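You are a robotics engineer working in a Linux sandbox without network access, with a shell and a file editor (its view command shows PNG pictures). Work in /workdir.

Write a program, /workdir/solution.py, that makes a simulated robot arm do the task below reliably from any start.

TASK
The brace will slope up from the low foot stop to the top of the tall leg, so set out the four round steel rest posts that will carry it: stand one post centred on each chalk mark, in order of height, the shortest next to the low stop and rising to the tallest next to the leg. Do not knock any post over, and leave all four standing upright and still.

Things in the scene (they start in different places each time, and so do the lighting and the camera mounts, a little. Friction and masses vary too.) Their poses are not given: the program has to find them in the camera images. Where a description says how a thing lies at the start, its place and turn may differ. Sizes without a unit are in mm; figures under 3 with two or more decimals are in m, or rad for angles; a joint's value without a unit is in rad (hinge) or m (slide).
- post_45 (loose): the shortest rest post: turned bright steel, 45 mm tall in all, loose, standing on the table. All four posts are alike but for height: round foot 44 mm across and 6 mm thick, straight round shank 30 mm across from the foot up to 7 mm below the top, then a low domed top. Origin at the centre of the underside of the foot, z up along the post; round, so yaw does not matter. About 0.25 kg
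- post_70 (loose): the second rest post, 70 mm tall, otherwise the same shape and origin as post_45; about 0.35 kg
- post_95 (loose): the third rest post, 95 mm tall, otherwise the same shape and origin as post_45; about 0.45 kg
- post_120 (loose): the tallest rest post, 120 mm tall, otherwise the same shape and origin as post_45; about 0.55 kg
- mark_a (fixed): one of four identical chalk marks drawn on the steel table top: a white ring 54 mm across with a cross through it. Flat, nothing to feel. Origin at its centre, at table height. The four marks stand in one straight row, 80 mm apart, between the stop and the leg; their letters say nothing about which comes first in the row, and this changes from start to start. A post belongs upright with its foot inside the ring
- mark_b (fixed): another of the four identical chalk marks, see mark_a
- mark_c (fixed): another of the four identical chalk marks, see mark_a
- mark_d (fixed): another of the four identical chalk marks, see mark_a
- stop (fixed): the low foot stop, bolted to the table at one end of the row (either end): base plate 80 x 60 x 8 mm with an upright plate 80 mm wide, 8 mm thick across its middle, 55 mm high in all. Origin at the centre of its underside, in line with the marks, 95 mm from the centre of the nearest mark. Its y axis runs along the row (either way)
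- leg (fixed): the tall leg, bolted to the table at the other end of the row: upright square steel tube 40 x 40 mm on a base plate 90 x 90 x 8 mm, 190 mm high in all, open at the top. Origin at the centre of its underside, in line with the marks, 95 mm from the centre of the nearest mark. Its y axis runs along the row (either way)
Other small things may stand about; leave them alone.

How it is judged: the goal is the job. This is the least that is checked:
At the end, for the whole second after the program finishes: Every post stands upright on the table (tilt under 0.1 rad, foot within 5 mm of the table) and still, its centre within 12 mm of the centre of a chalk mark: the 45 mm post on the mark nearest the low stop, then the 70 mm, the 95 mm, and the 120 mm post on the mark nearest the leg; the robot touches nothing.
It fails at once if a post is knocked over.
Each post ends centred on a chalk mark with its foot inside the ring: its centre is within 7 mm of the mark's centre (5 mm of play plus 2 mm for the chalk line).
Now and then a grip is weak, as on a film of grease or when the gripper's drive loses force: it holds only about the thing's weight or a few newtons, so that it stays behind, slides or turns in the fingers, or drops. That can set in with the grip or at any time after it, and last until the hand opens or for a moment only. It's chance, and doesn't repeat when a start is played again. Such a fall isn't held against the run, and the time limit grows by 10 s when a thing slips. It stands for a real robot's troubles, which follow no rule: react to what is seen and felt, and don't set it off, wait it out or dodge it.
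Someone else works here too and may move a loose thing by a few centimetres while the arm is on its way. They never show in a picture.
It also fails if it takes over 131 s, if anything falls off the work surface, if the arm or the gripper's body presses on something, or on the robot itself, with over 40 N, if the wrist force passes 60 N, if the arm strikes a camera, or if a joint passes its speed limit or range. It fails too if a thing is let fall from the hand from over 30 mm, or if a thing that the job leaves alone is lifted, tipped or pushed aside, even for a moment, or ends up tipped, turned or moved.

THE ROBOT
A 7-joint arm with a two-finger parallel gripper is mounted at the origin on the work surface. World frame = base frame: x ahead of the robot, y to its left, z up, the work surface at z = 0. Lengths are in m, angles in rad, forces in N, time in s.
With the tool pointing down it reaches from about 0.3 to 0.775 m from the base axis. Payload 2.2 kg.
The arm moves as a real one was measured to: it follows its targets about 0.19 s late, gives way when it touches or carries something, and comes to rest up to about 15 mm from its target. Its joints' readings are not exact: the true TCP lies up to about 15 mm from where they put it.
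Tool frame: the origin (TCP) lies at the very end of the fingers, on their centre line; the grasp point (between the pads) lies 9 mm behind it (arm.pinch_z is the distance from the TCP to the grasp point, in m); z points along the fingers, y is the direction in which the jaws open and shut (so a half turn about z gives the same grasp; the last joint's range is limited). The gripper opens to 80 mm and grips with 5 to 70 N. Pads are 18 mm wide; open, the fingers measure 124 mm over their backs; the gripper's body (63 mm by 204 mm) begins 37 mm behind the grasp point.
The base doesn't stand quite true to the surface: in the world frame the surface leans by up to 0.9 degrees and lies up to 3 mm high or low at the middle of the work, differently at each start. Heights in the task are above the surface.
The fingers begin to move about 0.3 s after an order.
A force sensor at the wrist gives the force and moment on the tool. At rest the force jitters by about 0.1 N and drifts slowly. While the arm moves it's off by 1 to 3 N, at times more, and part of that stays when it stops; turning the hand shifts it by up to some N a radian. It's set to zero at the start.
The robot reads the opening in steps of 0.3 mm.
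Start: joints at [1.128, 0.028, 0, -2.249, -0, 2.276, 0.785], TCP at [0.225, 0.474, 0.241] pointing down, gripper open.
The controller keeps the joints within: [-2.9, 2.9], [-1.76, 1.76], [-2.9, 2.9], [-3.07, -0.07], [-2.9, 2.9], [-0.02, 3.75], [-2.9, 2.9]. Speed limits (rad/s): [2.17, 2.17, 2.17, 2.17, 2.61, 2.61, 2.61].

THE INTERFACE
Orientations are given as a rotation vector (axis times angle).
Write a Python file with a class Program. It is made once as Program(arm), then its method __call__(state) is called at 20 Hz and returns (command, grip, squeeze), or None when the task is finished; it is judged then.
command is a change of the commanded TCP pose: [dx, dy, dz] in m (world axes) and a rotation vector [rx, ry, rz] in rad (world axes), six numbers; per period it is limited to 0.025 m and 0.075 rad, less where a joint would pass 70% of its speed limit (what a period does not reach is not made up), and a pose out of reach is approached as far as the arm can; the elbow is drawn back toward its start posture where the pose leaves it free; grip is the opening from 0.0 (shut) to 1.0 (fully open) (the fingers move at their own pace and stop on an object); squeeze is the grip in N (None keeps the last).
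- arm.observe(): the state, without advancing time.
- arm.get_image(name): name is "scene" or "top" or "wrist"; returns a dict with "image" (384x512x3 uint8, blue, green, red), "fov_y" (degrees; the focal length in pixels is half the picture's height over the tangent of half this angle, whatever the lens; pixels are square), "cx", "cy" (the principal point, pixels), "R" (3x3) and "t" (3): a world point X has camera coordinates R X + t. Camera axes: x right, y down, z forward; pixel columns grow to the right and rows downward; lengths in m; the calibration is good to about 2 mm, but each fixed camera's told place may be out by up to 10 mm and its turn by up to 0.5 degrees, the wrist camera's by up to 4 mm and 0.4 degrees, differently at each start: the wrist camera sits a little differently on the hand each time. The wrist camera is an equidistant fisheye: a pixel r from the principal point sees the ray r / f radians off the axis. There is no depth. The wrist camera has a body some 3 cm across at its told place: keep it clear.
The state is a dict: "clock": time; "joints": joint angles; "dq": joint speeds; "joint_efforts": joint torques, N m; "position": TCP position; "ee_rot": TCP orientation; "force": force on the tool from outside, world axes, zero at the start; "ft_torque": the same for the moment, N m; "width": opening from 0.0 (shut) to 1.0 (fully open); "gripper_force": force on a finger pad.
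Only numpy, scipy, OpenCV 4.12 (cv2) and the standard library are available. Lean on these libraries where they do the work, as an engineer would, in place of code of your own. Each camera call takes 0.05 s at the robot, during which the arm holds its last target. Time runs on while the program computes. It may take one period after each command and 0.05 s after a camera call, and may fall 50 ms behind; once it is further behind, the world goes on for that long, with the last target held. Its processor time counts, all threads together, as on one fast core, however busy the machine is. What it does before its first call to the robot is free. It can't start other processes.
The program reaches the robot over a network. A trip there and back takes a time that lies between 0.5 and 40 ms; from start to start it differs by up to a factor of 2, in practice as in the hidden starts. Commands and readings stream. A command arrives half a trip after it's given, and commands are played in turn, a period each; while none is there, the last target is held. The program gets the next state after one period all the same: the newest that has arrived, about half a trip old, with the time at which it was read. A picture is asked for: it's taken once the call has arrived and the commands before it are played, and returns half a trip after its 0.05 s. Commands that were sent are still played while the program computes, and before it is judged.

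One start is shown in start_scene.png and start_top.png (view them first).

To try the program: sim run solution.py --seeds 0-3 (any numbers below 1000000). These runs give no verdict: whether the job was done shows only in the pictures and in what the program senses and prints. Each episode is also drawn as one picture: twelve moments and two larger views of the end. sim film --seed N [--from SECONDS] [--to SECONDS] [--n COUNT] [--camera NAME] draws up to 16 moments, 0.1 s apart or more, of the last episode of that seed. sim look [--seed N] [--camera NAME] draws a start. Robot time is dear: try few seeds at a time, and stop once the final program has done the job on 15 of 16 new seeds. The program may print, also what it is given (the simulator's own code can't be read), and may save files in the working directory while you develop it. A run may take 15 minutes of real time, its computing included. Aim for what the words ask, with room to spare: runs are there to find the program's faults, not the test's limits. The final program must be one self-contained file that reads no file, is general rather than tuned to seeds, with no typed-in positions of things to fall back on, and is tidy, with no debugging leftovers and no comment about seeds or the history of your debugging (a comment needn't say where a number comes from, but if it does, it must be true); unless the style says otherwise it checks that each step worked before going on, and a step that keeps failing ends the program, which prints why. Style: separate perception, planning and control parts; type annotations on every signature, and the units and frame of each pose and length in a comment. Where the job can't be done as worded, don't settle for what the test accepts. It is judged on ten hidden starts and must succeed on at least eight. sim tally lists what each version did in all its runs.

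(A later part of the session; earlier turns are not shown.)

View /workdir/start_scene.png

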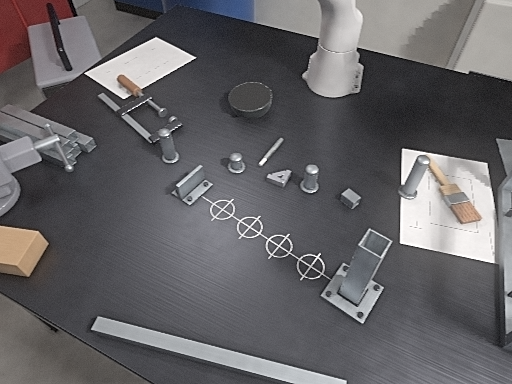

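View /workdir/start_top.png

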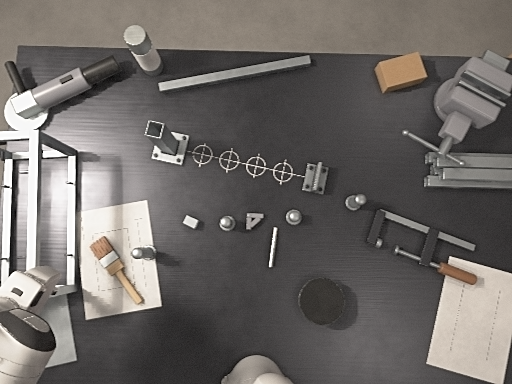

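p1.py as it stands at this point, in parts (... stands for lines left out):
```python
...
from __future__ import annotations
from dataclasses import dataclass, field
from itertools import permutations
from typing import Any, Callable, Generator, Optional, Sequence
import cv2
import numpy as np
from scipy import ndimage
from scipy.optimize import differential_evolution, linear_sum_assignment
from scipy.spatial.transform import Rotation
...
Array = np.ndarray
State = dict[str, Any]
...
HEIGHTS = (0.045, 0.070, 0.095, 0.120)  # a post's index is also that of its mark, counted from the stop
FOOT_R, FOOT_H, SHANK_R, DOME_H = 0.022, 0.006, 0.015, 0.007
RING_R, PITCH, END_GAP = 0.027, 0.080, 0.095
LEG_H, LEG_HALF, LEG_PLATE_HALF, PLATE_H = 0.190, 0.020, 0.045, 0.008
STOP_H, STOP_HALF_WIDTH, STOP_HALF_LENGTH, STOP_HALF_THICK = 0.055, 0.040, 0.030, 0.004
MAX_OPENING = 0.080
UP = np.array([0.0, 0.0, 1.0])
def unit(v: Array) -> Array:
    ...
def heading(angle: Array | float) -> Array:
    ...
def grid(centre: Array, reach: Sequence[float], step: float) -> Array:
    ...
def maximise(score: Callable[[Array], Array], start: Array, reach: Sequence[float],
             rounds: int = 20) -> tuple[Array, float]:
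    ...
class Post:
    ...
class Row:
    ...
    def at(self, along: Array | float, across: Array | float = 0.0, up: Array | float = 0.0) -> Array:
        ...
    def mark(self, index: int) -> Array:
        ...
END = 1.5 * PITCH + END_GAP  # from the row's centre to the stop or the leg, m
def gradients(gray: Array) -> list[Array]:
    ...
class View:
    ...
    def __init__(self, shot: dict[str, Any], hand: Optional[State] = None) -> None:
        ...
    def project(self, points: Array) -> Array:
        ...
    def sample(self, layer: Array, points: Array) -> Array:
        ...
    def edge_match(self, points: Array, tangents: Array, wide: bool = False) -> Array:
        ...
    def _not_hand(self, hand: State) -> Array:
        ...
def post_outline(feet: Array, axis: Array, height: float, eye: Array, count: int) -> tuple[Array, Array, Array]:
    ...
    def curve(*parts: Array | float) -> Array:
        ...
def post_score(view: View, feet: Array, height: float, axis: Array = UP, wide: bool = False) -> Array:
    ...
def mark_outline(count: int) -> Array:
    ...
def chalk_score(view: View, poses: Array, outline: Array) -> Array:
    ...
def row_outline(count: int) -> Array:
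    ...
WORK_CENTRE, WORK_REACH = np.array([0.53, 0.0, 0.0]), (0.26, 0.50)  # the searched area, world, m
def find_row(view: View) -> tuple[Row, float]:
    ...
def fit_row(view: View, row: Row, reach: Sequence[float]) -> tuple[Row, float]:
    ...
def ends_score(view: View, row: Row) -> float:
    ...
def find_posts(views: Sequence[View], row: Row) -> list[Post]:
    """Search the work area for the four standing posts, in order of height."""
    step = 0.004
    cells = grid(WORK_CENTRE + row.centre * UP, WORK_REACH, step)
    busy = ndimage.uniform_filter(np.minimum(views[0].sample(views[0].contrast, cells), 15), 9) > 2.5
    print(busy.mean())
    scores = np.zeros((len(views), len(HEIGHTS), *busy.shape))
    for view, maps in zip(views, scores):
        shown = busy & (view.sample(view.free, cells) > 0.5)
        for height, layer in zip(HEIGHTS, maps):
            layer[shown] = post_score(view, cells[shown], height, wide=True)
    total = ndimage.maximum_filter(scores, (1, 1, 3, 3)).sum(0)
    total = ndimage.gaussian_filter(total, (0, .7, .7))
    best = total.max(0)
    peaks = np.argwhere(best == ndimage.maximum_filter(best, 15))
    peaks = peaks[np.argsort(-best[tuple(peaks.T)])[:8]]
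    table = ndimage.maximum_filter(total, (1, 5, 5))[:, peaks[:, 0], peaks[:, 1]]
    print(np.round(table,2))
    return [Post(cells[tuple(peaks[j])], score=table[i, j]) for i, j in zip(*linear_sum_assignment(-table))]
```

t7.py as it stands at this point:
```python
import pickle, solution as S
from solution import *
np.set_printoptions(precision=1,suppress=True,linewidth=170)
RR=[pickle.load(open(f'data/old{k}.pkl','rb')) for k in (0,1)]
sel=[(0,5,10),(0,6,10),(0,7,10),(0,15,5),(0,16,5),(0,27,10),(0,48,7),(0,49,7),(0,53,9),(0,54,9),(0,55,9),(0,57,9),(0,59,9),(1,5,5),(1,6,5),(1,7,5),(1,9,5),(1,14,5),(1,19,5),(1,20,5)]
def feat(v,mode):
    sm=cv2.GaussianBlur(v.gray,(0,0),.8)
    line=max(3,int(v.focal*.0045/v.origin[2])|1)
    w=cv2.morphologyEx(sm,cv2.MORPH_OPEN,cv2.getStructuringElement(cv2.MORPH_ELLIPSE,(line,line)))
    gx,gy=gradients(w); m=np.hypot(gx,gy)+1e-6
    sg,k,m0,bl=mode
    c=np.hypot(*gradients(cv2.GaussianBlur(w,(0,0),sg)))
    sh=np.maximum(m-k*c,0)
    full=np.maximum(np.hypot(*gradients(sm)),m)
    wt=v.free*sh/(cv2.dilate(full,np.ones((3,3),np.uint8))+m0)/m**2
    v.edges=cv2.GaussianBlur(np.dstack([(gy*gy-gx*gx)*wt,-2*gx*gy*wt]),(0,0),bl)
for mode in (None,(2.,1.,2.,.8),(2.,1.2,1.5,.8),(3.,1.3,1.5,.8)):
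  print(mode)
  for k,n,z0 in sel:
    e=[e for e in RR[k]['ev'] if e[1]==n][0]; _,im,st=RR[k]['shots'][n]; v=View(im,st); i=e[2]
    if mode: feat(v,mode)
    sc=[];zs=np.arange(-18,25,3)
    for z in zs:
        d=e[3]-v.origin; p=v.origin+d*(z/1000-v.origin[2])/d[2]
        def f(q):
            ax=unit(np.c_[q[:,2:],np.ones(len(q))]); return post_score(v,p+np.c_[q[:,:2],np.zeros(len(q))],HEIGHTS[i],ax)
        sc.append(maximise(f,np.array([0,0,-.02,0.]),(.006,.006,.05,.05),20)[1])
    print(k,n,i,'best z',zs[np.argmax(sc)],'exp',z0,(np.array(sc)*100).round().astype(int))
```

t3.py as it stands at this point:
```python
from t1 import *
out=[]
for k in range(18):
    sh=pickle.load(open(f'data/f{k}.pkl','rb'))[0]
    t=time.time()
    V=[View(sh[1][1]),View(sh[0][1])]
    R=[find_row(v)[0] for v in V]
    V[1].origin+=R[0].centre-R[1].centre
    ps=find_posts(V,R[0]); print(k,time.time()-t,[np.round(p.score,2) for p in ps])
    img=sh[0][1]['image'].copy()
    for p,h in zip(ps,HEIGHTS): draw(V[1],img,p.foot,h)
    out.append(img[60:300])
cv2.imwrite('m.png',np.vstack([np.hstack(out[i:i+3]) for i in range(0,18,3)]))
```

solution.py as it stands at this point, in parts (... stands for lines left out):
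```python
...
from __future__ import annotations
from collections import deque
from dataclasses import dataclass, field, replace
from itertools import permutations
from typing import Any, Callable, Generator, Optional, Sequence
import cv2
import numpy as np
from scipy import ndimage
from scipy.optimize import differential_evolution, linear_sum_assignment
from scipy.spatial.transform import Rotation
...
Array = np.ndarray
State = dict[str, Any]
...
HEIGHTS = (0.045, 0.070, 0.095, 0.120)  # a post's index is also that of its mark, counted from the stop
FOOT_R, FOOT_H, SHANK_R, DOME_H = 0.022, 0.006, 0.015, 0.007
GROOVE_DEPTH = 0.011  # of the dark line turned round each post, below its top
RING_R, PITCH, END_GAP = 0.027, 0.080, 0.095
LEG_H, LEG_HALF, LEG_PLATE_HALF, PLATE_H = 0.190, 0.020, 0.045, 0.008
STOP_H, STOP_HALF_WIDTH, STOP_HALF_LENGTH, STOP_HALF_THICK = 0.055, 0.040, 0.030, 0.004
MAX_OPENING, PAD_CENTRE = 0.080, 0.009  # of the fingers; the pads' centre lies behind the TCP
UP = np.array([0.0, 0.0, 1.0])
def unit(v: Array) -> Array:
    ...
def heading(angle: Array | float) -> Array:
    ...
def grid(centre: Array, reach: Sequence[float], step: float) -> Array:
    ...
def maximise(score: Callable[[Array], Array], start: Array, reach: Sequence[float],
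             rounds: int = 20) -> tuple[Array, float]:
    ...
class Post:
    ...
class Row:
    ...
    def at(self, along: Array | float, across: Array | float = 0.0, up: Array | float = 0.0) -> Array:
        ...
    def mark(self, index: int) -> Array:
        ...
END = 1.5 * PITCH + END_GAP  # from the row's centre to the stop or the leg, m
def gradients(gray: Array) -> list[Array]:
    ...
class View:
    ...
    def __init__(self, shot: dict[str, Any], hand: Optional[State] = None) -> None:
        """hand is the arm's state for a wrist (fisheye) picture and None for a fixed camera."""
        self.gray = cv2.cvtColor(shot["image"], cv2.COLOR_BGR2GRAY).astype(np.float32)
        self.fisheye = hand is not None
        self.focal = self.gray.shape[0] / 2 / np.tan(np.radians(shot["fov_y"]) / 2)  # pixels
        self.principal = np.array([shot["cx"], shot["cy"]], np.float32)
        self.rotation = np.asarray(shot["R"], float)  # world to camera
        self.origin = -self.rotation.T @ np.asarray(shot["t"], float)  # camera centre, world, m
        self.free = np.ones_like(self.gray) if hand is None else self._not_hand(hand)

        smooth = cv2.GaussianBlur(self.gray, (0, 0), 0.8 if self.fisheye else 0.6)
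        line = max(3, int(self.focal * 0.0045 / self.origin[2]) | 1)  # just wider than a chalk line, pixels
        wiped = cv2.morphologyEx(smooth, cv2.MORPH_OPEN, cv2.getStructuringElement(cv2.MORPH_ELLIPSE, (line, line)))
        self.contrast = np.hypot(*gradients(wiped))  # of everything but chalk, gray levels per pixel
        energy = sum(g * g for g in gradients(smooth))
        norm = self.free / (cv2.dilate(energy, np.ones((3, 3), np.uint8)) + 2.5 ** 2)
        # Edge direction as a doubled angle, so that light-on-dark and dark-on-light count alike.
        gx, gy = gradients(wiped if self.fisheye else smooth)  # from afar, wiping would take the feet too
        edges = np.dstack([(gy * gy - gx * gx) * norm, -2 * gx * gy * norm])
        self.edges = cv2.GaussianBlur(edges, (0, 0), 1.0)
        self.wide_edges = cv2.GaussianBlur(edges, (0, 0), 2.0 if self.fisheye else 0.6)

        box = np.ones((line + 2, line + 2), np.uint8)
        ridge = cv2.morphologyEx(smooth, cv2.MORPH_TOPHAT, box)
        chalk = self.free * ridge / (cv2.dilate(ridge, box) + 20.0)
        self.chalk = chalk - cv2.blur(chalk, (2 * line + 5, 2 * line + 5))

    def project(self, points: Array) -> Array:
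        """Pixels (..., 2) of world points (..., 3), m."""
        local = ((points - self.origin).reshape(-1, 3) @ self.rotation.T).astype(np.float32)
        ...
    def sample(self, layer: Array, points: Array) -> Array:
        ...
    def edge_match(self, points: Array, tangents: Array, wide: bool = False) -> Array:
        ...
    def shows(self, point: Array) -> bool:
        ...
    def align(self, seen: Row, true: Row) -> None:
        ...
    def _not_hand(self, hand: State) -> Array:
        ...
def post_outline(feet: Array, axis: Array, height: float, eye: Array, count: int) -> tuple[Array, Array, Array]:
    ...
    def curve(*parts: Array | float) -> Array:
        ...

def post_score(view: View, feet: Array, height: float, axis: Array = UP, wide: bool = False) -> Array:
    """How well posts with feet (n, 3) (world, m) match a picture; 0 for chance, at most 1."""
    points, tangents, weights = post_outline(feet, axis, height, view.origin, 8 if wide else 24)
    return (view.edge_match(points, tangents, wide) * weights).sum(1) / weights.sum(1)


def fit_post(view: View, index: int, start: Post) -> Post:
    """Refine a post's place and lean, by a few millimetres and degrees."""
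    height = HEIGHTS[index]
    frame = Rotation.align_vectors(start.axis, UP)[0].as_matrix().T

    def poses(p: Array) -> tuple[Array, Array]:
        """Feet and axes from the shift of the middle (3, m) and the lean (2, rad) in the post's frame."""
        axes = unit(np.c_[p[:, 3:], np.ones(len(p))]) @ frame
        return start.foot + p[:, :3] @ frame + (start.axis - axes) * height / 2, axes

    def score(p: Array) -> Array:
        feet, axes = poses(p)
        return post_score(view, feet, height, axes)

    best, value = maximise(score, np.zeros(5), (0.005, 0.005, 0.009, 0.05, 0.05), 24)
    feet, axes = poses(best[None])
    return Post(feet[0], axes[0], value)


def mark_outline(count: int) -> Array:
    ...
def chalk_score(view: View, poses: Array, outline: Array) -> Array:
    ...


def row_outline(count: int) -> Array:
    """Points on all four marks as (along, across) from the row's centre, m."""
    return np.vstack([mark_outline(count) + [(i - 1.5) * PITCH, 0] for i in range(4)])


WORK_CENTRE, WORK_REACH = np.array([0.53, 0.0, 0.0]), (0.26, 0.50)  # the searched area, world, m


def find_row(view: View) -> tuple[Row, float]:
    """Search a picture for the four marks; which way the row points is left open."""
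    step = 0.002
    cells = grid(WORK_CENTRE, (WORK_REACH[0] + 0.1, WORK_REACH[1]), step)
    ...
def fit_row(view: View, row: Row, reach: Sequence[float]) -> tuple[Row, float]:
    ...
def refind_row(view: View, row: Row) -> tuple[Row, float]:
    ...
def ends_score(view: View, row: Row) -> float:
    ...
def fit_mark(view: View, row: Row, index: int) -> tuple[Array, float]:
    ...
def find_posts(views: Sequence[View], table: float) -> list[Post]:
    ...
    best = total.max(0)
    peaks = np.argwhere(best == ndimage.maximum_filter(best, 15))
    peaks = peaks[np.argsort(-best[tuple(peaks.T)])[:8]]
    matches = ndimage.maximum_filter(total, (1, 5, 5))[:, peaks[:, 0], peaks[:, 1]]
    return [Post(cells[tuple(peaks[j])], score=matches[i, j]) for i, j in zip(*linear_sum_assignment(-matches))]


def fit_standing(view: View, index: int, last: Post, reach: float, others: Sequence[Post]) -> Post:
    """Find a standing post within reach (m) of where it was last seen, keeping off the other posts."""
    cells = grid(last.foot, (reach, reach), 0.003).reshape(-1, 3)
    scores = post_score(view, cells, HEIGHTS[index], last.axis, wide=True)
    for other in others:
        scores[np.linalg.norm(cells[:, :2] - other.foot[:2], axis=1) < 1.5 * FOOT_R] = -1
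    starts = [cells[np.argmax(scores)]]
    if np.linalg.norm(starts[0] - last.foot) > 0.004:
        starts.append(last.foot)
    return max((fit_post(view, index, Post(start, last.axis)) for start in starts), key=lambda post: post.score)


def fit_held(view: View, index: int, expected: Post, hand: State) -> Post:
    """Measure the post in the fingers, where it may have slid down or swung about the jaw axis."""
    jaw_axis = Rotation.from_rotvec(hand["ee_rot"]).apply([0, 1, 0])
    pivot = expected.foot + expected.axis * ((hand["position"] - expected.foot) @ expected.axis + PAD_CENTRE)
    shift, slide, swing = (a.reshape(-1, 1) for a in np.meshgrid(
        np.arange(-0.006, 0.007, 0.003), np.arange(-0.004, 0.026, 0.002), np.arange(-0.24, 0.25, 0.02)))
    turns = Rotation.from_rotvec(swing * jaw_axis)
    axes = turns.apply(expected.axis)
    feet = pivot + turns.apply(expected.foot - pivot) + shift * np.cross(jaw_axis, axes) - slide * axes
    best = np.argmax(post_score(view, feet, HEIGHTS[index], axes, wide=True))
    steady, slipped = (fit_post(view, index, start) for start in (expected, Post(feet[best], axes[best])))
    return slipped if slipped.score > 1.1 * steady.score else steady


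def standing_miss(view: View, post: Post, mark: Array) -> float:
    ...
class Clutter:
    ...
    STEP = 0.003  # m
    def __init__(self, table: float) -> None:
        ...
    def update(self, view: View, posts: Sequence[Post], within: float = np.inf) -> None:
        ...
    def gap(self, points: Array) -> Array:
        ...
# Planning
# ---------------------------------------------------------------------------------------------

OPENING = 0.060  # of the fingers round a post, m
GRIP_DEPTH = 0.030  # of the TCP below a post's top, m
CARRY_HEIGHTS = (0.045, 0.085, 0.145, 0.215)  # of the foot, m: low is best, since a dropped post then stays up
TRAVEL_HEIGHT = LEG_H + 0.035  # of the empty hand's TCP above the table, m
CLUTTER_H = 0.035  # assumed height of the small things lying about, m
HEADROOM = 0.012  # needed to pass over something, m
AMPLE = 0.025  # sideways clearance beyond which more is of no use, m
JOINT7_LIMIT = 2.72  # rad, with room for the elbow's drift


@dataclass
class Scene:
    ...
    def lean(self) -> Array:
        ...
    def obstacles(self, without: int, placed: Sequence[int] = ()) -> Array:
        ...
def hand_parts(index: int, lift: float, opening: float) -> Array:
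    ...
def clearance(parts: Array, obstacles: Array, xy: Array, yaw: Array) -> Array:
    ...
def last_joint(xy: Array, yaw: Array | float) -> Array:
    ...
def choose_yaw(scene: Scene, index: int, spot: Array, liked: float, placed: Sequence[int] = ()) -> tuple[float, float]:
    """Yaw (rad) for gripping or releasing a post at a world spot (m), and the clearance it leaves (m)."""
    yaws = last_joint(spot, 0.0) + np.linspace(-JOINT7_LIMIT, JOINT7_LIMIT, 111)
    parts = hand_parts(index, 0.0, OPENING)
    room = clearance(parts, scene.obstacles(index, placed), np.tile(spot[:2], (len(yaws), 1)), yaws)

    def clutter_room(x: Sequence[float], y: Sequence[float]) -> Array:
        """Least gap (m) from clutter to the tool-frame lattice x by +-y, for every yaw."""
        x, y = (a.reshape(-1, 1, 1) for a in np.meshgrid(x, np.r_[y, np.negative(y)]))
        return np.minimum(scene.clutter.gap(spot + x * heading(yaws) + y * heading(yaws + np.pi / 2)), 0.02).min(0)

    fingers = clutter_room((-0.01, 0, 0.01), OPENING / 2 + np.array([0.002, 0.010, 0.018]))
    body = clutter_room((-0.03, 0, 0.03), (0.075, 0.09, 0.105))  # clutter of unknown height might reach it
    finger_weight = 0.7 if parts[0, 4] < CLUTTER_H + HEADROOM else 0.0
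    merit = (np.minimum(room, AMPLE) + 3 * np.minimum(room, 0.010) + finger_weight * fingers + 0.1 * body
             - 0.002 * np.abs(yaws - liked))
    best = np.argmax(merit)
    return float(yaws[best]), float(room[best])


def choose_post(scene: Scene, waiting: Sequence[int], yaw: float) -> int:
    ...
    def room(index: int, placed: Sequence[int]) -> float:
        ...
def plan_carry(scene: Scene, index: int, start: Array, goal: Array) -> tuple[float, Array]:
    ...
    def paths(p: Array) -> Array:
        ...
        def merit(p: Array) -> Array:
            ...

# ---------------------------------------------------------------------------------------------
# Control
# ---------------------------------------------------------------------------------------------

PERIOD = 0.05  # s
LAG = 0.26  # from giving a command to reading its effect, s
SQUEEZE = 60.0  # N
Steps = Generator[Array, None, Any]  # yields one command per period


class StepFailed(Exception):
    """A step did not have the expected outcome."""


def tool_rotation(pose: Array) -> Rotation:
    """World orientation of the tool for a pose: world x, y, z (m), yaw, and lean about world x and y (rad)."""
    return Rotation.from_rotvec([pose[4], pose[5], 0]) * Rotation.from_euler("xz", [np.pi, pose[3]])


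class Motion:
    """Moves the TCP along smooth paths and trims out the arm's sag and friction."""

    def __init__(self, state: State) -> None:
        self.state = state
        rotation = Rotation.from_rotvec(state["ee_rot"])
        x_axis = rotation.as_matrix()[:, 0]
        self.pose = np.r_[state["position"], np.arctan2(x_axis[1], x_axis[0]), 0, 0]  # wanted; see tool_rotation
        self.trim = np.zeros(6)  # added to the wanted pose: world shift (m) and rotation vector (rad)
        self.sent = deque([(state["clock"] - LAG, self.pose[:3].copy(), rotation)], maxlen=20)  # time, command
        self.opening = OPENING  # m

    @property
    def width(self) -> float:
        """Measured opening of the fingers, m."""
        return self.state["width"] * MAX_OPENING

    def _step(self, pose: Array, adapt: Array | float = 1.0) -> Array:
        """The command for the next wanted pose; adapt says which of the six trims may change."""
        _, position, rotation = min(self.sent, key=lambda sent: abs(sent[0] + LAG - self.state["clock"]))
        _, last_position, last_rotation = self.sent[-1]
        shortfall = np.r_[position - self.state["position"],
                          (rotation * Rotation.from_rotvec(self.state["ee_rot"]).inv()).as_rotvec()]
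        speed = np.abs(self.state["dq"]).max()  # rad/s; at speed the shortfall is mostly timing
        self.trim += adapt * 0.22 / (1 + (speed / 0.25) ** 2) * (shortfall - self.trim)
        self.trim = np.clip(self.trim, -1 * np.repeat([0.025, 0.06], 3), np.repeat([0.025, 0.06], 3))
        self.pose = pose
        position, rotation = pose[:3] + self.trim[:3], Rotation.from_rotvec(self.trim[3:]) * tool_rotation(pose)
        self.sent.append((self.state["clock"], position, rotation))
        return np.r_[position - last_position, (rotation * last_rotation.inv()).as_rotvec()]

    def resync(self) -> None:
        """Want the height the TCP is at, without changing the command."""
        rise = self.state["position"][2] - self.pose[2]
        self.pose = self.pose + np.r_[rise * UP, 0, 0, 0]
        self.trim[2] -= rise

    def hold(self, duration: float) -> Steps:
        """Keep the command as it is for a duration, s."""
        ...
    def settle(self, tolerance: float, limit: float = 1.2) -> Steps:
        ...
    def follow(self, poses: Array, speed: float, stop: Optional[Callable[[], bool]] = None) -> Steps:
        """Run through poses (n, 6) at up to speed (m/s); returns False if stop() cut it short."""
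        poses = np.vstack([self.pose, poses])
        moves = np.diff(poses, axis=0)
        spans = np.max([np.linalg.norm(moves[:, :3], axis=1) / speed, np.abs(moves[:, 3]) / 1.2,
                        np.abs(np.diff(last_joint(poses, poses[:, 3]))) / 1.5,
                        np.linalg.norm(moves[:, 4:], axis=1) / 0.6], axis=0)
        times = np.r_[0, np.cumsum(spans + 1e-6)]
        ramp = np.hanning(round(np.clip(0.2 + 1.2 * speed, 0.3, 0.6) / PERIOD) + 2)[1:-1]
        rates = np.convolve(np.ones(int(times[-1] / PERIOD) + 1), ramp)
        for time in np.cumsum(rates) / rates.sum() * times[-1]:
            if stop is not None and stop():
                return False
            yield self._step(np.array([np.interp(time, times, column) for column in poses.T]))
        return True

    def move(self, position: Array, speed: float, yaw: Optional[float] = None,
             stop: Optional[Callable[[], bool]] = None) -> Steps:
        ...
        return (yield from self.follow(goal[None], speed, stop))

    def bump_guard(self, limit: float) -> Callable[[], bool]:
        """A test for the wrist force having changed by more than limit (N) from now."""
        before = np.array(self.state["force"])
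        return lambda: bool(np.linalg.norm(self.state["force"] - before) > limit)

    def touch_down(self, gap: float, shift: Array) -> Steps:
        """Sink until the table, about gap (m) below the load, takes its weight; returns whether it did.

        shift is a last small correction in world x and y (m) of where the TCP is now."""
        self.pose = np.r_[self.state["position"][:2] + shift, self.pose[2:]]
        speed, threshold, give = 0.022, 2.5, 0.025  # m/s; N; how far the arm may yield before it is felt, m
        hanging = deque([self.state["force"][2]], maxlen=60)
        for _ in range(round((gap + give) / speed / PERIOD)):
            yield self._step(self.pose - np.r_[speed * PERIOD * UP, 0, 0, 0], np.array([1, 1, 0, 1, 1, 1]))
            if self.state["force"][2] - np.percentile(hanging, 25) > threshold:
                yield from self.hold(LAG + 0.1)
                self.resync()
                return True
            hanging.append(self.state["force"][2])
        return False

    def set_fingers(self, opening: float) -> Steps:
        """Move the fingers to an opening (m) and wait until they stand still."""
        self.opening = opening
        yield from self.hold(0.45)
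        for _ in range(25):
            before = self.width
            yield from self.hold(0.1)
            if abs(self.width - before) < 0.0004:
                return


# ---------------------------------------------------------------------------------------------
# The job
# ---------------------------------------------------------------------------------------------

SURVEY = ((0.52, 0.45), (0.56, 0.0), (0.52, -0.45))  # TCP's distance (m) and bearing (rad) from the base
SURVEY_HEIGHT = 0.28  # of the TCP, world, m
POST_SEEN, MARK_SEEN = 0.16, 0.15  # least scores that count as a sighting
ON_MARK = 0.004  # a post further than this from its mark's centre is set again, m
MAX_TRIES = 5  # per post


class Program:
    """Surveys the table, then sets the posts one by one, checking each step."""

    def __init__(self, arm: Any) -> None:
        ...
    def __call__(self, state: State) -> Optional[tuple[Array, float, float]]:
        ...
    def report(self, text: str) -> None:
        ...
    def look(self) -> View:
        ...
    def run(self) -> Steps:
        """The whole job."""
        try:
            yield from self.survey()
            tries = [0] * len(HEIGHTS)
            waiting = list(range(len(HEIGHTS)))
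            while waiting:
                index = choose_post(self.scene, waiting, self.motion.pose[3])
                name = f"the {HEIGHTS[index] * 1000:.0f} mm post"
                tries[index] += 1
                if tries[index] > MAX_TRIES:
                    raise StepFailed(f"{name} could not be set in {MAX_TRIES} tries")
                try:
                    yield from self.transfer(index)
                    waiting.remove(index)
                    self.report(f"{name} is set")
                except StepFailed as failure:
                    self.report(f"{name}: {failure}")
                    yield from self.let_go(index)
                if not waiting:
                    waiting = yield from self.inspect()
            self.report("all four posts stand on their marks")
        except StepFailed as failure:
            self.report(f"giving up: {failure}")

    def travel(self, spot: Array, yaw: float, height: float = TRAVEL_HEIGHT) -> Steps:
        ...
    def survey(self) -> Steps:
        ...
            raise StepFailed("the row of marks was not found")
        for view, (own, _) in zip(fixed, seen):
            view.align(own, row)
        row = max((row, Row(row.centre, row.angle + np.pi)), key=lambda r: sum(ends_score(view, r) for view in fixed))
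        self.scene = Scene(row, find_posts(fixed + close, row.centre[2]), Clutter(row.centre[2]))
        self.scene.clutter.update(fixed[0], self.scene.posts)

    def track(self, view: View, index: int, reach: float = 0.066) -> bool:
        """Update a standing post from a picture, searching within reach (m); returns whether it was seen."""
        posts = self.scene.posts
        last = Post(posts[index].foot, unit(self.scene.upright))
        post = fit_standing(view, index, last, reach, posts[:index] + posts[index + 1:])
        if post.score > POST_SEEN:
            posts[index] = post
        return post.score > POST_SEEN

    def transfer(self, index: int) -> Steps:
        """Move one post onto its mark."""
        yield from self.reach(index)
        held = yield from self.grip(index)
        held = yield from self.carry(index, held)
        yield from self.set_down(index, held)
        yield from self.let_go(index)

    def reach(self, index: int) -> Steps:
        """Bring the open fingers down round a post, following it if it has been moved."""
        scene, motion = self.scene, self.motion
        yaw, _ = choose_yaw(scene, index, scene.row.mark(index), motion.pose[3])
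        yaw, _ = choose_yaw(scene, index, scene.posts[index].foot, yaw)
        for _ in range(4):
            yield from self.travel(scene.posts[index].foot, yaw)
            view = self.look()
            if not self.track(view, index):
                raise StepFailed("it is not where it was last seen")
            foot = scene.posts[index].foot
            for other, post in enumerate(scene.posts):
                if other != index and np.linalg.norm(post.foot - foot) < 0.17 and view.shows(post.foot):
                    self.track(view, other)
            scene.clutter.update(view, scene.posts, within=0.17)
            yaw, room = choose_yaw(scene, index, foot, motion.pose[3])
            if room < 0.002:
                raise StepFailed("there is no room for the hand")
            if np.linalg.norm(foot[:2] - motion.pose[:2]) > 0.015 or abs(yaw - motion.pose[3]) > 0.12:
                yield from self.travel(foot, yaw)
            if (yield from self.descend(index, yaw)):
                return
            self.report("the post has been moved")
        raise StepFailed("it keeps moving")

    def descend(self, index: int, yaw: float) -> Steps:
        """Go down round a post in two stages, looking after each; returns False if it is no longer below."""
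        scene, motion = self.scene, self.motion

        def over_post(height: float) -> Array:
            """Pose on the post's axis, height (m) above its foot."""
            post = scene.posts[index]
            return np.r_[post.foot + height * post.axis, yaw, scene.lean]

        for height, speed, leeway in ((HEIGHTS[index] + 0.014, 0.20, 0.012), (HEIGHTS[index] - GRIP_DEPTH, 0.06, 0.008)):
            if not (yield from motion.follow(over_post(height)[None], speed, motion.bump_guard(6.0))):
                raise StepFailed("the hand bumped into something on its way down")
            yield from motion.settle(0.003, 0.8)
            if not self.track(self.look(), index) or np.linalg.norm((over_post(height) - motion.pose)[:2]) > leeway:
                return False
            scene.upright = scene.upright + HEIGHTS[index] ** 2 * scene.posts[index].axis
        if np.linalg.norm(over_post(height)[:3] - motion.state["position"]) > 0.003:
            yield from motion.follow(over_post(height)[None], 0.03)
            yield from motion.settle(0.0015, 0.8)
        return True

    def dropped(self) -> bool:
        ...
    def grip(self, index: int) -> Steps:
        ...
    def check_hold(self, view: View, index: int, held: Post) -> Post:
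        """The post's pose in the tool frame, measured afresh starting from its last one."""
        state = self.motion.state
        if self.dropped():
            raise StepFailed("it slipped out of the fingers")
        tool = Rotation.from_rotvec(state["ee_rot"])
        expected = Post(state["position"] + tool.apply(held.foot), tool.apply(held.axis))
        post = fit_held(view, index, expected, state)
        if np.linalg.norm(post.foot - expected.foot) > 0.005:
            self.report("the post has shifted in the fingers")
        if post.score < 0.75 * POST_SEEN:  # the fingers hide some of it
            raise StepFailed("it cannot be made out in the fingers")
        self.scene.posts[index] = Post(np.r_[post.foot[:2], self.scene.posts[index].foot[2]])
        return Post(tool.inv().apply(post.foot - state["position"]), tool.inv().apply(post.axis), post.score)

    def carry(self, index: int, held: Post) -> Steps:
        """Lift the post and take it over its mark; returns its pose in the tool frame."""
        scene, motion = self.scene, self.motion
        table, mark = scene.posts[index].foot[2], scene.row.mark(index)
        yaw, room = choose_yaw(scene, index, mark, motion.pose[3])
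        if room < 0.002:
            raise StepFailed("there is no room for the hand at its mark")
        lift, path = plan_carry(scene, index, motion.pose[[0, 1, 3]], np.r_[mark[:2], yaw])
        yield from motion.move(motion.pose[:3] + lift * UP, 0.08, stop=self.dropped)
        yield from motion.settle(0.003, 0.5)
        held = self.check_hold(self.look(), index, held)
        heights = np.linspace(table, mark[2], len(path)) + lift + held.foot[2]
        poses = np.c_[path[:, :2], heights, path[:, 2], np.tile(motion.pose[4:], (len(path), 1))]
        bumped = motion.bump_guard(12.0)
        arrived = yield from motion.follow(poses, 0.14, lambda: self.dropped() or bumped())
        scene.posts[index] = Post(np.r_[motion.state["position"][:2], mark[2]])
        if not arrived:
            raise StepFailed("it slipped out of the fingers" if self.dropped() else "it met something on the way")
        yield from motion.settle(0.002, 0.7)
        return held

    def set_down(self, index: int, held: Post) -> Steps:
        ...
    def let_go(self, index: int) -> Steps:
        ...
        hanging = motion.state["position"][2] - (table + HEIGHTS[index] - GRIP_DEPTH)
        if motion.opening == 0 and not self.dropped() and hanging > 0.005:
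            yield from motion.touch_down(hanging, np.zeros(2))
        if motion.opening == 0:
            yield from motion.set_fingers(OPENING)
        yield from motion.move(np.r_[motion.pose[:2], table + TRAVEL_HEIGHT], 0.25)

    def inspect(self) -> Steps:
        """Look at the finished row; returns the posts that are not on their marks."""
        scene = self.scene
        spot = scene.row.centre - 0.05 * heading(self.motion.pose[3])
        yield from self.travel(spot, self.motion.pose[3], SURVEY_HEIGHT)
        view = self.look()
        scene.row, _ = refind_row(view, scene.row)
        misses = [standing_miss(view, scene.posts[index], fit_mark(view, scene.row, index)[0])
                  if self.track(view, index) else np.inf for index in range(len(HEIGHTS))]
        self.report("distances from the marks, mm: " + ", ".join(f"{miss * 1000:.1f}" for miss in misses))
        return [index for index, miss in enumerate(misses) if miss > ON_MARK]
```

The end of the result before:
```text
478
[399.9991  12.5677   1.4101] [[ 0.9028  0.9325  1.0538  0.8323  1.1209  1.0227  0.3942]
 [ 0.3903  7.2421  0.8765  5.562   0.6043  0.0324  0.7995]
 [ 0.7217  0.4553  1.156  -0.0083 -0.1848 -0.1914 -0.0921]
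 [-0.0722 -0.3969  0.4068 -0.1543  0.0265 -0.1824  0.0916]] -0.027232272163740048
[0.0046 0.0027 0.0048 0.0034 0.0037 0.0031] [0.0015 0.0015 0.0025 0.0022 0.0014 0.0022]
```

```bash
cd /workdir; cat > ed.py <<'E'
s=open('solution.py').read()
def rep(a,b):
    global s
    assert a in s,a
    s=s.replace(a,b)
def cut(a,b,new):
    global s
    i=s.index(a); j=s.index(b,i); s=s[:i]+new+s[j:]
def save(): open('solution.py','w').write(s)
E
python3 - <<'E'
exec(open('ed.py').read())
cut("        energy = sum(g * g","        box = np.ones",'''        gx, gy = gradients(wiped if self.fisheye else smooth)  # from afar, wiping would take the feet too
        slope = np.hypot(gx, gy) + 1e-6
        sharp = slope
        if self.fisheye:  # the soft shading on the domes must not count as an edge
            sharp = np.maximum(slope - 1.3 * np.hypot(*gradients(cv2.GaussianBlur(wiped, (0, 0), 3.0))), 0)
        strongest = cv2.dilate(np.maximum(np.hypot(*gradients(smooth)), slope), None)
        weight = self.free * sharp / (strongest + 1.5) / slope ** 2
        # Edge direction as a doubled angle, so that light-on-dark and dark-on-light count alike.
        edges = np.dstack([(gy * gy - gx * gx) * weight, -2 * gx * gy * weight])
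        self.edges = cv2.GaussianBlur(edges, (0, 0), 0.9)
        self.wide_edges = cv2.GaussianBlur(edges, (0, 0), 2.0 if self.fisheye else 0.6)

''')
rep('''def fit_post(view: View, index: int, start: Post) -> Post:
    """Refine a post's place and lean, by a few millimetres and degrees."""''','''def fit_post(view: View, index: int, start: Post, rise: float = 0.006) -> Post:
    """Refine a post's place and lean by a few millimetres and degrees, and its height by up to rise, m."""''')
rep("(0.005, 0.005, 0.009, 0.05, 0.05), 24)","(0.005, 0.005, rise, 0.05, 0.05), 24)")
cut("def fit_standing(","def fit_held",'''def fit_standing(view: View, index: int, last: Post, table: float, others: Sequence[Post]) -> Post:
    """Find a standing post within some centimetres of where it was last seen, keeping off the other posts.

    table is the surface's world height (m) at the row; a close-up also measures it at the post."""
    close = view.origin[2] - table - HEIGHTS[index] < 0.135
    levels = table + np.linspace(-0.012, 0.012, 5) if close else last.foot[2:]
    cells = np.vstack([grid(np.r_[last.foot[:2], level], (SHIFT, SHIFT), 0.003).reshape(-1, 3) for level in levels])
    for other in others:
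        cells = cells[np.linalg.norm(cells[:, :2] - other.foot[:2], axis=1) > 1.5 * FOOT_R]
    scores = post_score(view, cells, HEIGHTS[index], last.axis, wide=True)
    best = cells[np.argmax(scores)]
    sight = unit(view.origin - best)
    starts = [best + along * sight for along in ((-0.005, 0.005) if close else (0.0,))] + [last.foot]
    return max((fit_post(view, index, Post(start, last.axis), 0.006 if close else 1e-4) for start in starts),
               key=lambda post: post.score)


''')
rep("WORK_CENTRE, WORK_REACH =","SHIFT = 0.066  # how far from its last place a post is sought, m\nWORK_CENTRE, WORK_REACH =")
cut("    def track(","        if post.score > POST_SEEN",'''    def track(self, view: View, index: int) -> bool:
        """Update a standing post from a picture; returns whether it was seen."""
        posts = self.scene.posts
        last = Post(posts[index].foot, unit(self.scene.upright))
        post = fit_standing(view, index, last, self.scene.row.centre[2], posts[:index] + posts[index + 1:])
''')
rep("POST_SEEN, MARK_SEEN = 0.16, 0.15","POST_SEEN, MARK_SEEN = 0.095, 0.15")
# ---- control
rep('''class Motion:
''','''# The arm's links (modified Denavit-Hartenberg a and d in m, alpha in rad) and how it yields, fitted to its motion.
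LINKS = ((0, 0.333, 0), (0, 0, -np.pi / 2), (0, 0.316, np.pi / 2), (0.0825, 0, np.pi / 2),
         (-0.0825, 0.384, -np.pi / 2), (0, 0, np.pi / 2), (0.088, 0, np.pi / 2))
TOOL_STIFFNESS = np.diag([400.0] * 3 + [12.5] * 3)  # N/m and N m/rad
JOINT_STIFFNESS = np.diag([56.0, 42.0, 70.0, 35.0, 49.0, 35.0, 14.0])  # N m/rad
JOINT_FRICTION = np.array([0.9, 0.9, 1.0, 0.8, 1.1, 1.0, 0.4])  # N m


def jacobian(state: State) -> Array:
    """World velocity (m/s) and turn rate (rad/s) of the TCP per joint speed, (6, 7)."""
    frame, origin, columns = np.eye(3), np.zeros(3), []
    turns = Rotation.from_euler("XZ", np.c_[[link[2] for link in LINKS], state["joints"]]).as_matrix()
    for (a, d, _), turn in zip(LINKS, turns):
        origin, frame = origin + a * frame[:, 0], frame @ turn
        origin = origin + d * frame[:, 2]
        columns.append(np.r_[np.cross(frame[:, 2], state["position"] - origin), frame[:, 2]])
    return np.array(columns).T


def pose_error(position: Array, rotation: Rotation, state: State) -> Array:
    """World shift (m) and rotation vector (rad) from the measured TCP to a world pose."""
    return np.r_[position - state["position"], (rotation * Rotation.from_rotvec(state["ee_rot"]).inv()).as_rotvec()]


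def friction_push(error: Array, state: State) -> Array:
    """Extra command (world, m and rad) that almost unsticks the joints that must turn to undo a pose error."""
    jac = jacobian(state)
    turns = np.linalg.lstsq(jac, error, rcond=None)[0]
    torques = 0.8 * JOINT_FRICTION * np.clip(turns / 0.002, -1, 1)
    return jac @ np.linalg.solve(jac.T @ TOOL_STIFFNESS @ jac + JOINT_STIFFNESS, torques)


class Motion:
''')
cut("        self.trim = np.zeros(6)","        self.opening = OPENING",'''        # Both are added to the wanted pose, as a world shift (m) and rotation vector (rad):
        self.trim = np.zeros(6)  # against sag, learnt from how the arm follows
        self.push = np.zeros(6)  # against joint friction
        self.command = (self.pose[:3].copy(), rotation)  # the commanded world pose
        self.aims = deque([(state["clock"] - LAG, *self.command)], maxlen=20)  # time, and command less the push
''')
cut("    def _step(","    def resync",'''    def _step(self, pose: Array, adapt: Array | float = 1.0) -> Array:
        """The command for the next wanted pose; adapt says which of the six trims may change."""
        state, wanted = self.state, tool_rotation(pose)
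        _, position, rotation = min(self.aims, key=lambda aim: abs(aim[0] + LAG - state["clock"]))
        speed = np.abs(state["dq"]).max()  # rad/s; at speed the shortfall is mostly timing
        self.trim += adapt * 0.15 / (1 + (speed / 0.2) ** 2) * (pose_error(position, rotation, state) - self.trim)
        self.trim = np.clip(self.trim, -MAX_TRIM, MAX_TRIM)
        if np.any(adapt):
            self.push += 0.5 * (friction_push(pose_error(pose[:3], wanted, state), state) - self.push)
        self.pose = pose
        position, rotation = pose[:3] + self.trim[:3], Rotation.from_rotvec(self.trim[3:]) * wanted
        self.aims.append((state["clock"], position, rotation))
        last_position, last_rotation = self.command
        self.command = (position + self.push[:3], Rotation.from_rotvec(self.push[3:]) * rotation)
        return np.r_[self.command[0] - last_position, (self.command[1] * last_rotation.inv()).as_rotvec()]

''')
rep("SQUEEZE = 60.0  # N\n","SQUEEZE = 60.0  # N\nMAX_TRIM = np.repeat([0.025, 0.06], 3)  # m and rad\n")
rep("np.abs(moves[:, 3]) / 1.2,","np.abs(moves[:, 3]) / 1.15,")
cut("    def touch_down(","    def set_fingers",'''    def touch_down(self, gap: float, shift: Array) -> Steps:
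        """Sink until the table, about gap (m) below the load, takes its weight.

        shift is a last small correction in world x and y (m) to where the TCP is now."""
        speed, threshold, give = 0.022, 2.5, 0.020  # m/s; N; how far the arm may yield before it is felt, m
        self.pose = np.r_[self.state["position"][:2] + shift, self.pose[2:]]
        hanging = deque([self.state["force"][2]], maxlen=60)
        for _ in range(round((gap + give) / speed / PERIOD)):
            yield self._step(self.pose - np.r_[speed * PERIOD * UP, 0, 0, 0], np.array([1, 1, 0, 1, 1, 1]))
            if self.state["force"][2] - np.percentile(hanging, 25) > threshold:
                break
            hanging.append(self.state["force"][2])
        yield from self.hold(LAG + 0.05)
        rise = self.state["position"][2] - self.pose[2]  # want the height reached, without changing the command
        self.pose = self.pose + np.r_[rise * UP, 0, 0, 0]
        self.trim[2] -= rise

''')
cut("    def resync","    def hold","")
# ---- planning
rep("CLUTTER_H = 0.035","CLUTTER_H = 0.030")
rep('''    room = clearance(parts, scene.obstacles(index, placed), np.tile(spot[:2], (len(yaws), 1)), yaws)
''','''    obstacles, xy = scene.obstacles(index, placed), np.tile(spot[:2], (len(yaws), 1))
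    room, room_if_lower = (clearance(p, obstacles, xy, yaws) for p in (parts, parts - (0, 0, 0, 0, 0.012)))
''')
cut("    finger_weight =","    best = np.argmax(merit)",'''    finger_weight = np.interp(parts[0, 4], (CLUTTER_H, CLUTTER_H + HEADROOM), (0.7, 0.0))
    merit = (np.minimum(room, AMPLE) + 3 * np.minimum(room, 0.010) + 0.3 * np.clip(room_if_lower, 0, AMPLE)
             + finger_weight * fingers + 0.05 * body - 0.002 * np.abs(yaws - liked))
''')
# ---- job
rep('''                    yield from self.let_go(index)
                if not waiting''','''                    yield from self.put_back(index)
                if not waiting''')
rep('''        held = yield from self.grip(index)
        held = yield from self.carry(index, held)
        yield from self.set_down(index, held)
        yield from self.let_go(index)
''','''        scene, motion = self.scene, self.motion
        mark = scene.row.mark(index)
        yaw, room = choose_yaw(scene, index, mark, motion.pose[3])
        if room < MIN_ROOM:
            raise StepFailed("there is no room for the hand at its mark")
        lift, path = plan_carry(scene, index, motion.pose[[0, 1, 3]], np.r_[mark[:2], yaw])
        held = yield from self.pick_up(index)
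        yield from self.carry(index, held, lift, path)
        yield from self.set_down(index, held)
        yield from motion.set_fingers(OPENING)
''')
rep("            if room < 0.002:","            if room < MIN_ROOM:")
rep("MAX_TRIES = 5","SLID = 0.004  # a post that moves this far in the fingers is not gripped firmly, m\nMIN_ROOM = 0.002  # least clearance at which the hand still goes down, m\nMAX_TRIES = 5")
cut("    def carry(","    def inspect",'''    def pick_up(self, index: int) -> Steps:
        """Grip and lift the post, taking a new grip if it slips; returns its pose in the tool frame."""
        motion = self.motion
        for _ in range(3):
            gripped = yield from self.grip(index)
            yield from motion.move(motion.pose[:3] + CARRY_HEIGHTS[0] * UP, 0.08)
            yield from motion.settle(0.004, 0.5)
            if not self.dropped():
                held = self.check_hold(self.look(), index, gripped)
                if np.linalg.norm((held.foot - gripped.foot) * (0.5, 0, 1)) < SLID:
                    return held
            self.report("the grip is weak; taking a new one")
            yield from self.put_back(index)
            if not (yield from self.descend(index, motion.pose[3])):
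                raise StepFailed("it slipped and has moved")
        raise StepFailed("it keeps slipping")

    def carry(self, index: int, held: Post, lift: float, path: Array) -> Steps:
        """Take the lifted post along a path (see plan_carry) to above its mark."""
        scene, motion = self.scene, self.motion
        table = scene.row.centre[2]
        heights = np.linspace(scene.posts[index].foot[2], table, len(path)) + lift + held.foot[2]
        poses = np.c_[path[:, :2], heights, path[:, 2], np.tile(motion.pose[4:], (len(path), 1))]
        if lift > CARRY_HEIGHTS[0]:
            yield from motion.follow(poses[:1], 0.15, self.dropped)
        bumped = motion.bump_guard(10.0)
        arrived = yield from motion.follow(poses[1:], 0.14, lambda: self.dropped() or bumped())
        if not self.dropped():
            yield from motion.settle(0.003, 0.5)
        scene.posts[index] = Post(np.r_[motion.state["position"][:2], table])
        if not arrived:
            raise StepFailed("it slipped out of the fingers" if self.dropped() else "it met something on the way")

    def set_down(self, index: int, held: Post) -> Steps:
        """Lower the post onto its mark, steering by the foot and the ring in the same picture."""
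        scene, motion = self.scene, self.motion
        landed = False
        for _ in range(9):
            view = self.look()
            held = self.check_hold(view, index, held)
            mark, score = fit_mark(view, scene.row, index)
            if score < MARK_SEEN:
                raise StepFailed("its mark cannot be made out")
            scene.row = replace(scene.row, centre=scene.row.centre + mark - scene.row.mark(index))
            scene.posts[index].foot[2] = mark[2]
            foot = motion.state["position"] + Rotation.from_rotvec(motion.state["ee_rot"]).apply(held.foot)
            gap = foot[2] - mark[2]
            if landed:
                if standing_miss(view, Post(foot), mark) < ON_MARK - 0.001 and gap < 0.005:
                    return
                yield from motion.move(motion.pose[:3] + 0.020 * UP, 0.06)
                yield from motion.settle(0.003, 0.8)
                landed = False
            elif np.linalg.norm((foot - mark)[:2]) < 0.004 and gap < 0.024:
                yield from motion.touch_down(gap, (mark - foot)[:2])
                landed = True
            else:
                goal = motion.pose.copy()
                tilt = np.cross(tool_rotation(goal).apply(held.axis), unit(scene.upright))[:2]
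                if np.linalg.norm(tilt) > 0.06:
                    goal[4:] += tilt
                goal[:3] = mark + 0.011 * UP - tool_rotation(goal).apply(held.foot)
                above = np.r_[goal[:2], max(goal[2], motion.pose[2] - 0.010), goal[3:]]
                bumped = motion.bump_guard(9.0)
                yield from motion.follow(np.array([above, goal]), 0.06, lambda: self.dropped() or bumped())
                yield from motion.settle(0.002, 0.6)
        raise StepFailed("it does not come down on the centre of its mark")

    def put_back(self, index: int) -> Steps:
        """Open the fingers, first lowering the post to the table if it still hangs in them."""
        motion = self.motion
        if motion.opening == 0:
            hanging = motion.state["position"][2] - (self.scene.posts[index].foot[2] + HEIGHTS[index] - GRIP_DEPTH)
            if not self.dropped() and hanging > 0.004:
                yield from motion.touch_down(hanging, np.zeros(2))
            yield from motion.set_fingers(OPENING)

''')
rep('''        if np.linalg.norm(post.foot - expected.foot) > 0.005:
            self.report("the post has shifted in the fingers")
''','')
rep('''            self.report(f"giving up: {failure}")
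''','''            self.report(f"giving up: {failure}")
            yield from self.travel(self.motion.pose[:3] * (1, 1, 0), self.motion.pose[3], SURVEY_HEIGHT)
''')
rep("    print(busy.mean())\n","") if "print(busy" in s else None
save()
E
cat > t8.py <<'E'
import pickle,time
from solution import *
np.set_printoptions(precision=1,suppress=True,linewidth=170)
RR=[pickle.load(open(f'data/old{k}.pkl','rb')) for k in (0,1)]
sel=[(0,5,10),(0,6,10),(0,7,10),(0,15,5),(0,16,5),(0,27,10),(0,48,7),(0,49,7),(0,53,9),(0,54,9),(0,55,9),(0,57,9),(0,59,9),(1,5,5),(1,6,5),(1,7,5),(1,9,5),(1,14,5),(1,19,5),(1,20,5)]
for k,n,z0 in sel:
    e=[e for e in RR[k]['ev'] if e[1]==n][0]; _,im,st=RR[k]['shots'][n]; t=time.time(); v=View(im,st); i=e[2]; tb=(.0107,.0002)[k]
    last=Post(np.r_[e[3][:2]+.02,tb]); p=fit_standing(v,i,last,tb,[]); t=time.time()-t
    fl=[fit_standing(v,j,last,tb,[p]).score for j in range(4)]
    oth=[fit_standing(v,j,last,tb,[]).score for j in range(4)]
    print(k,n,i,p.foot*1000,z0,p.axis[:2]*57.3,round(p.score,3),'absent',np.array(fl)*100,'as others',np.array(oth)*100,round(t,2))
for k in range(18):
    sh=pickle.load(open(f'data/f{k}.pkl','rb'))[0]
    V=[View(sh[1][1]),View(sh[0][1])]; R=[find_row(v)[0] for v in V]; V[1].align(R[1],R[0])
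    ps=find_posts(V,0); print(k,[(p.foot[:2]*1000).astype(int).tolist() for p in ps],round(sum(ends_score(v,R[0])-ends_score(v,Row(R[0].centre,R[0].angle+np.pi)) for v in V),2))
    if k==0: O=[]
    c=Clutter(0); c.update(V[0],ps)
    im=cv2.remap(sh[1][1]['image'],V[0].project(c.cells),None,1); im[c.taken,2]=255; O.append(im[::-1,::-1])
cv2.imwrite('m.png',np.vstack([np.hstack(O[i:i+4]) for i in range(0,16,4)]))
E
OMP_NUM_THREADS=1 python3 t8.py
```

View /workdir/m.png

```text
0 5 3 [571.  351.7  10.6] 10 [-1.3  0. ] 0.179 absent [8.3 6.8 7.  6.8] as others [13.8 12.4 12.1 17.9] 0.13
0 6 3 [567.7 354.5   9.8] 10 [-1.8  0.4] 0.22 absent [4.7 5.4 6.4 5.5] as others [12.8 13.9 11.5 22. ] 0.31
0 7 3 [566.4 355.9  10.9] 10 [-1.6  0.3] 0.203 absent [6.3 6.3 6.9 4.9] as others [12.5 12.7 12.6 20.3] 0.23
0 15 2 [ 445.7 -235.4    5.4] 5 [-0.4  0.2] 0.252 absent [ 9.7 10.4 10.3 10. ] as others [11.2 19.4 25.2 14.7] 0.24
0 16 2 [ 445.9 -233.9    4.4] 5 [-0.6  0.6] 0.21 absent [8.2 6.9 6.6 6.8] as others [10.6 12.6 21.  11.4] 0.25
0 27 2 [648.2  15.2   8.2] 10 [-1.2  0.9] 0.23 absent [8.4 8.7 8.2 7.4] as others [14.1 13.6 23.  14.2] 0.25
0 48 1 [435.2 -41.8   6.5] 7 [-1.3 -0.1] 0.218 absent [10.  10.1  8.5  8.3] as others [12.5 21.8 12.   8.3] 0.25
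0 49 1 [435.4 -40.7   6.9] 7 [-1.4 -0.3] 0.185 absent [7.2 7.6 7.6 7.2] as others [11.1 18.5  7.6  7.2] 0.26
0 53 1 [656.8   0.7  10.8] 9 [-0.3  2. ] 0.133 absent [10.4 15.   9.6  9.8] as others [13.4 13.3 16.9 14.8] 0.14
0 54 1 [647.4   1.5  -1.5] 9 [2.6 0.8] 0.11 absent [ 8.5 13.5  9.4  8.9] as others [13.  11.  18.4  8.3] 0.27
0 55 1 [655.  -77.2   7.4] 9 [-0.6  0.5] 0.108 absent [5.7 5.7 6.1 5.8] as others [ 6.7 10.8  6.1  5.8] 0.26
0 57 1 [656.  -77.9   8. ] 9 [0.1 0.2] 0.126 absent [4.5 7.4 6.  4.8] as others [ 8.9 12.6  8.7  8.5] 0.3
0 59 1 [658.2 -78.5   7.4] 9 [-1.8  0.9] 0.142 absent [5.8 5.7 4.4 4.7] as others [ 9.6 14.2  7.1  7.1] 0.3
1 5 3 [ 466.6 -395.2    0.1] 5 [0.2 1.4] 0.162 absent [6.1 5.2 5.3 9. ] as others [12.6 11.7 11.5 16.2] 0.14
1 6 3 [ 470.  -392.3    6.6] 5 [1.1 1.3] 0.168 absent [3.8 4.4 4.6 4.1] as others [11.9 12.1 12.6 16.8] 0.28
1 7 3 [ 471.5 -390.1    5.9] 5 [1. 1.] 0.197 absent [3.9 7.5 7.6 4.4] as others [12.2 13.1 12.5 19.7] 0.28
1 9 3 [ 470.  -389.     5.3] 5 [1.  1.2] 0.171 absent [4.5 4.3 5.7 3.5] as others [12.   8.7 13.  17.1] 0.29
1 14 3 [ 476.6 -387.2    4.5] 5 [1.  1.3] 0.19 absent [6.6 9.5 7.7 6.5] as others [12.5  9.5 13.9 19. ] 0.29
1 19 3 [ 479.1 -386.7    5.5] 5 [1.1 1.5] 0.195 absent [7.4 7.7 6.6 5. ] as others [13.  14.2 12.7 19.5] 0.27
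1 20 3 [ 479.3 -385.6    5.1] 5 [1.1 1.4] 0.193 absent [6.8 7.8 7.4 3.6] as others [14.2 14.3 12.6 19.3] 0.29
0 [[470, 192], [438, -32], [450, -228], [570, 368]] 2.82
1 [[450, 40], [434, 164], [450, -72], [470, -368]] 2.59
2 [[522, -136], [534, 72], [498, -52], [530, 248]] 2.54
3 [[474, 244], [434, -252], [438, 92], [462, -96]] -2.71
4 [[510, 284], [462, 64], [426, -52], [458, -188]] -2.44
5 [[542, 28], [410, 116], [546, -312], [514, 164]] -2.84
6 [[482, -96], [498, 152], [462, 276], [394, -356]] 2.56
7 [[574, 40], [422, 180], [530, -296], [454, -60]] 3.01
8 [[430, 100], [446, -92], [438, -276], [434, 244]] 3.15
9 [[470, 148], [542, -140], [538, 324], [494, -248]] -2.55
10 [[374, 192], [330, 328], [422, -128], [402, -356]] -2.42
11 [[494, -100], [366, 208], [406, -352], [578, 180]] -2.79
12 [[514, 384], [486, -8], [434, 76], [470, -288]] -2.73
13 [[418, -348], [474, 212], [446, -76], [566, 176]] 3.05
14 [[350, 388], [462, 0], [490, -248], [466, -108]] 2.57
15 [[434, 272], [442, 92], [530, -196], [382, -300]] 3.06
16 [[326, -336], [458, -8], [446, -172], [410, 368]] 2.96
17 [[450, 96], [422, 284], [434, -224], [450, -68]] -2.78
```

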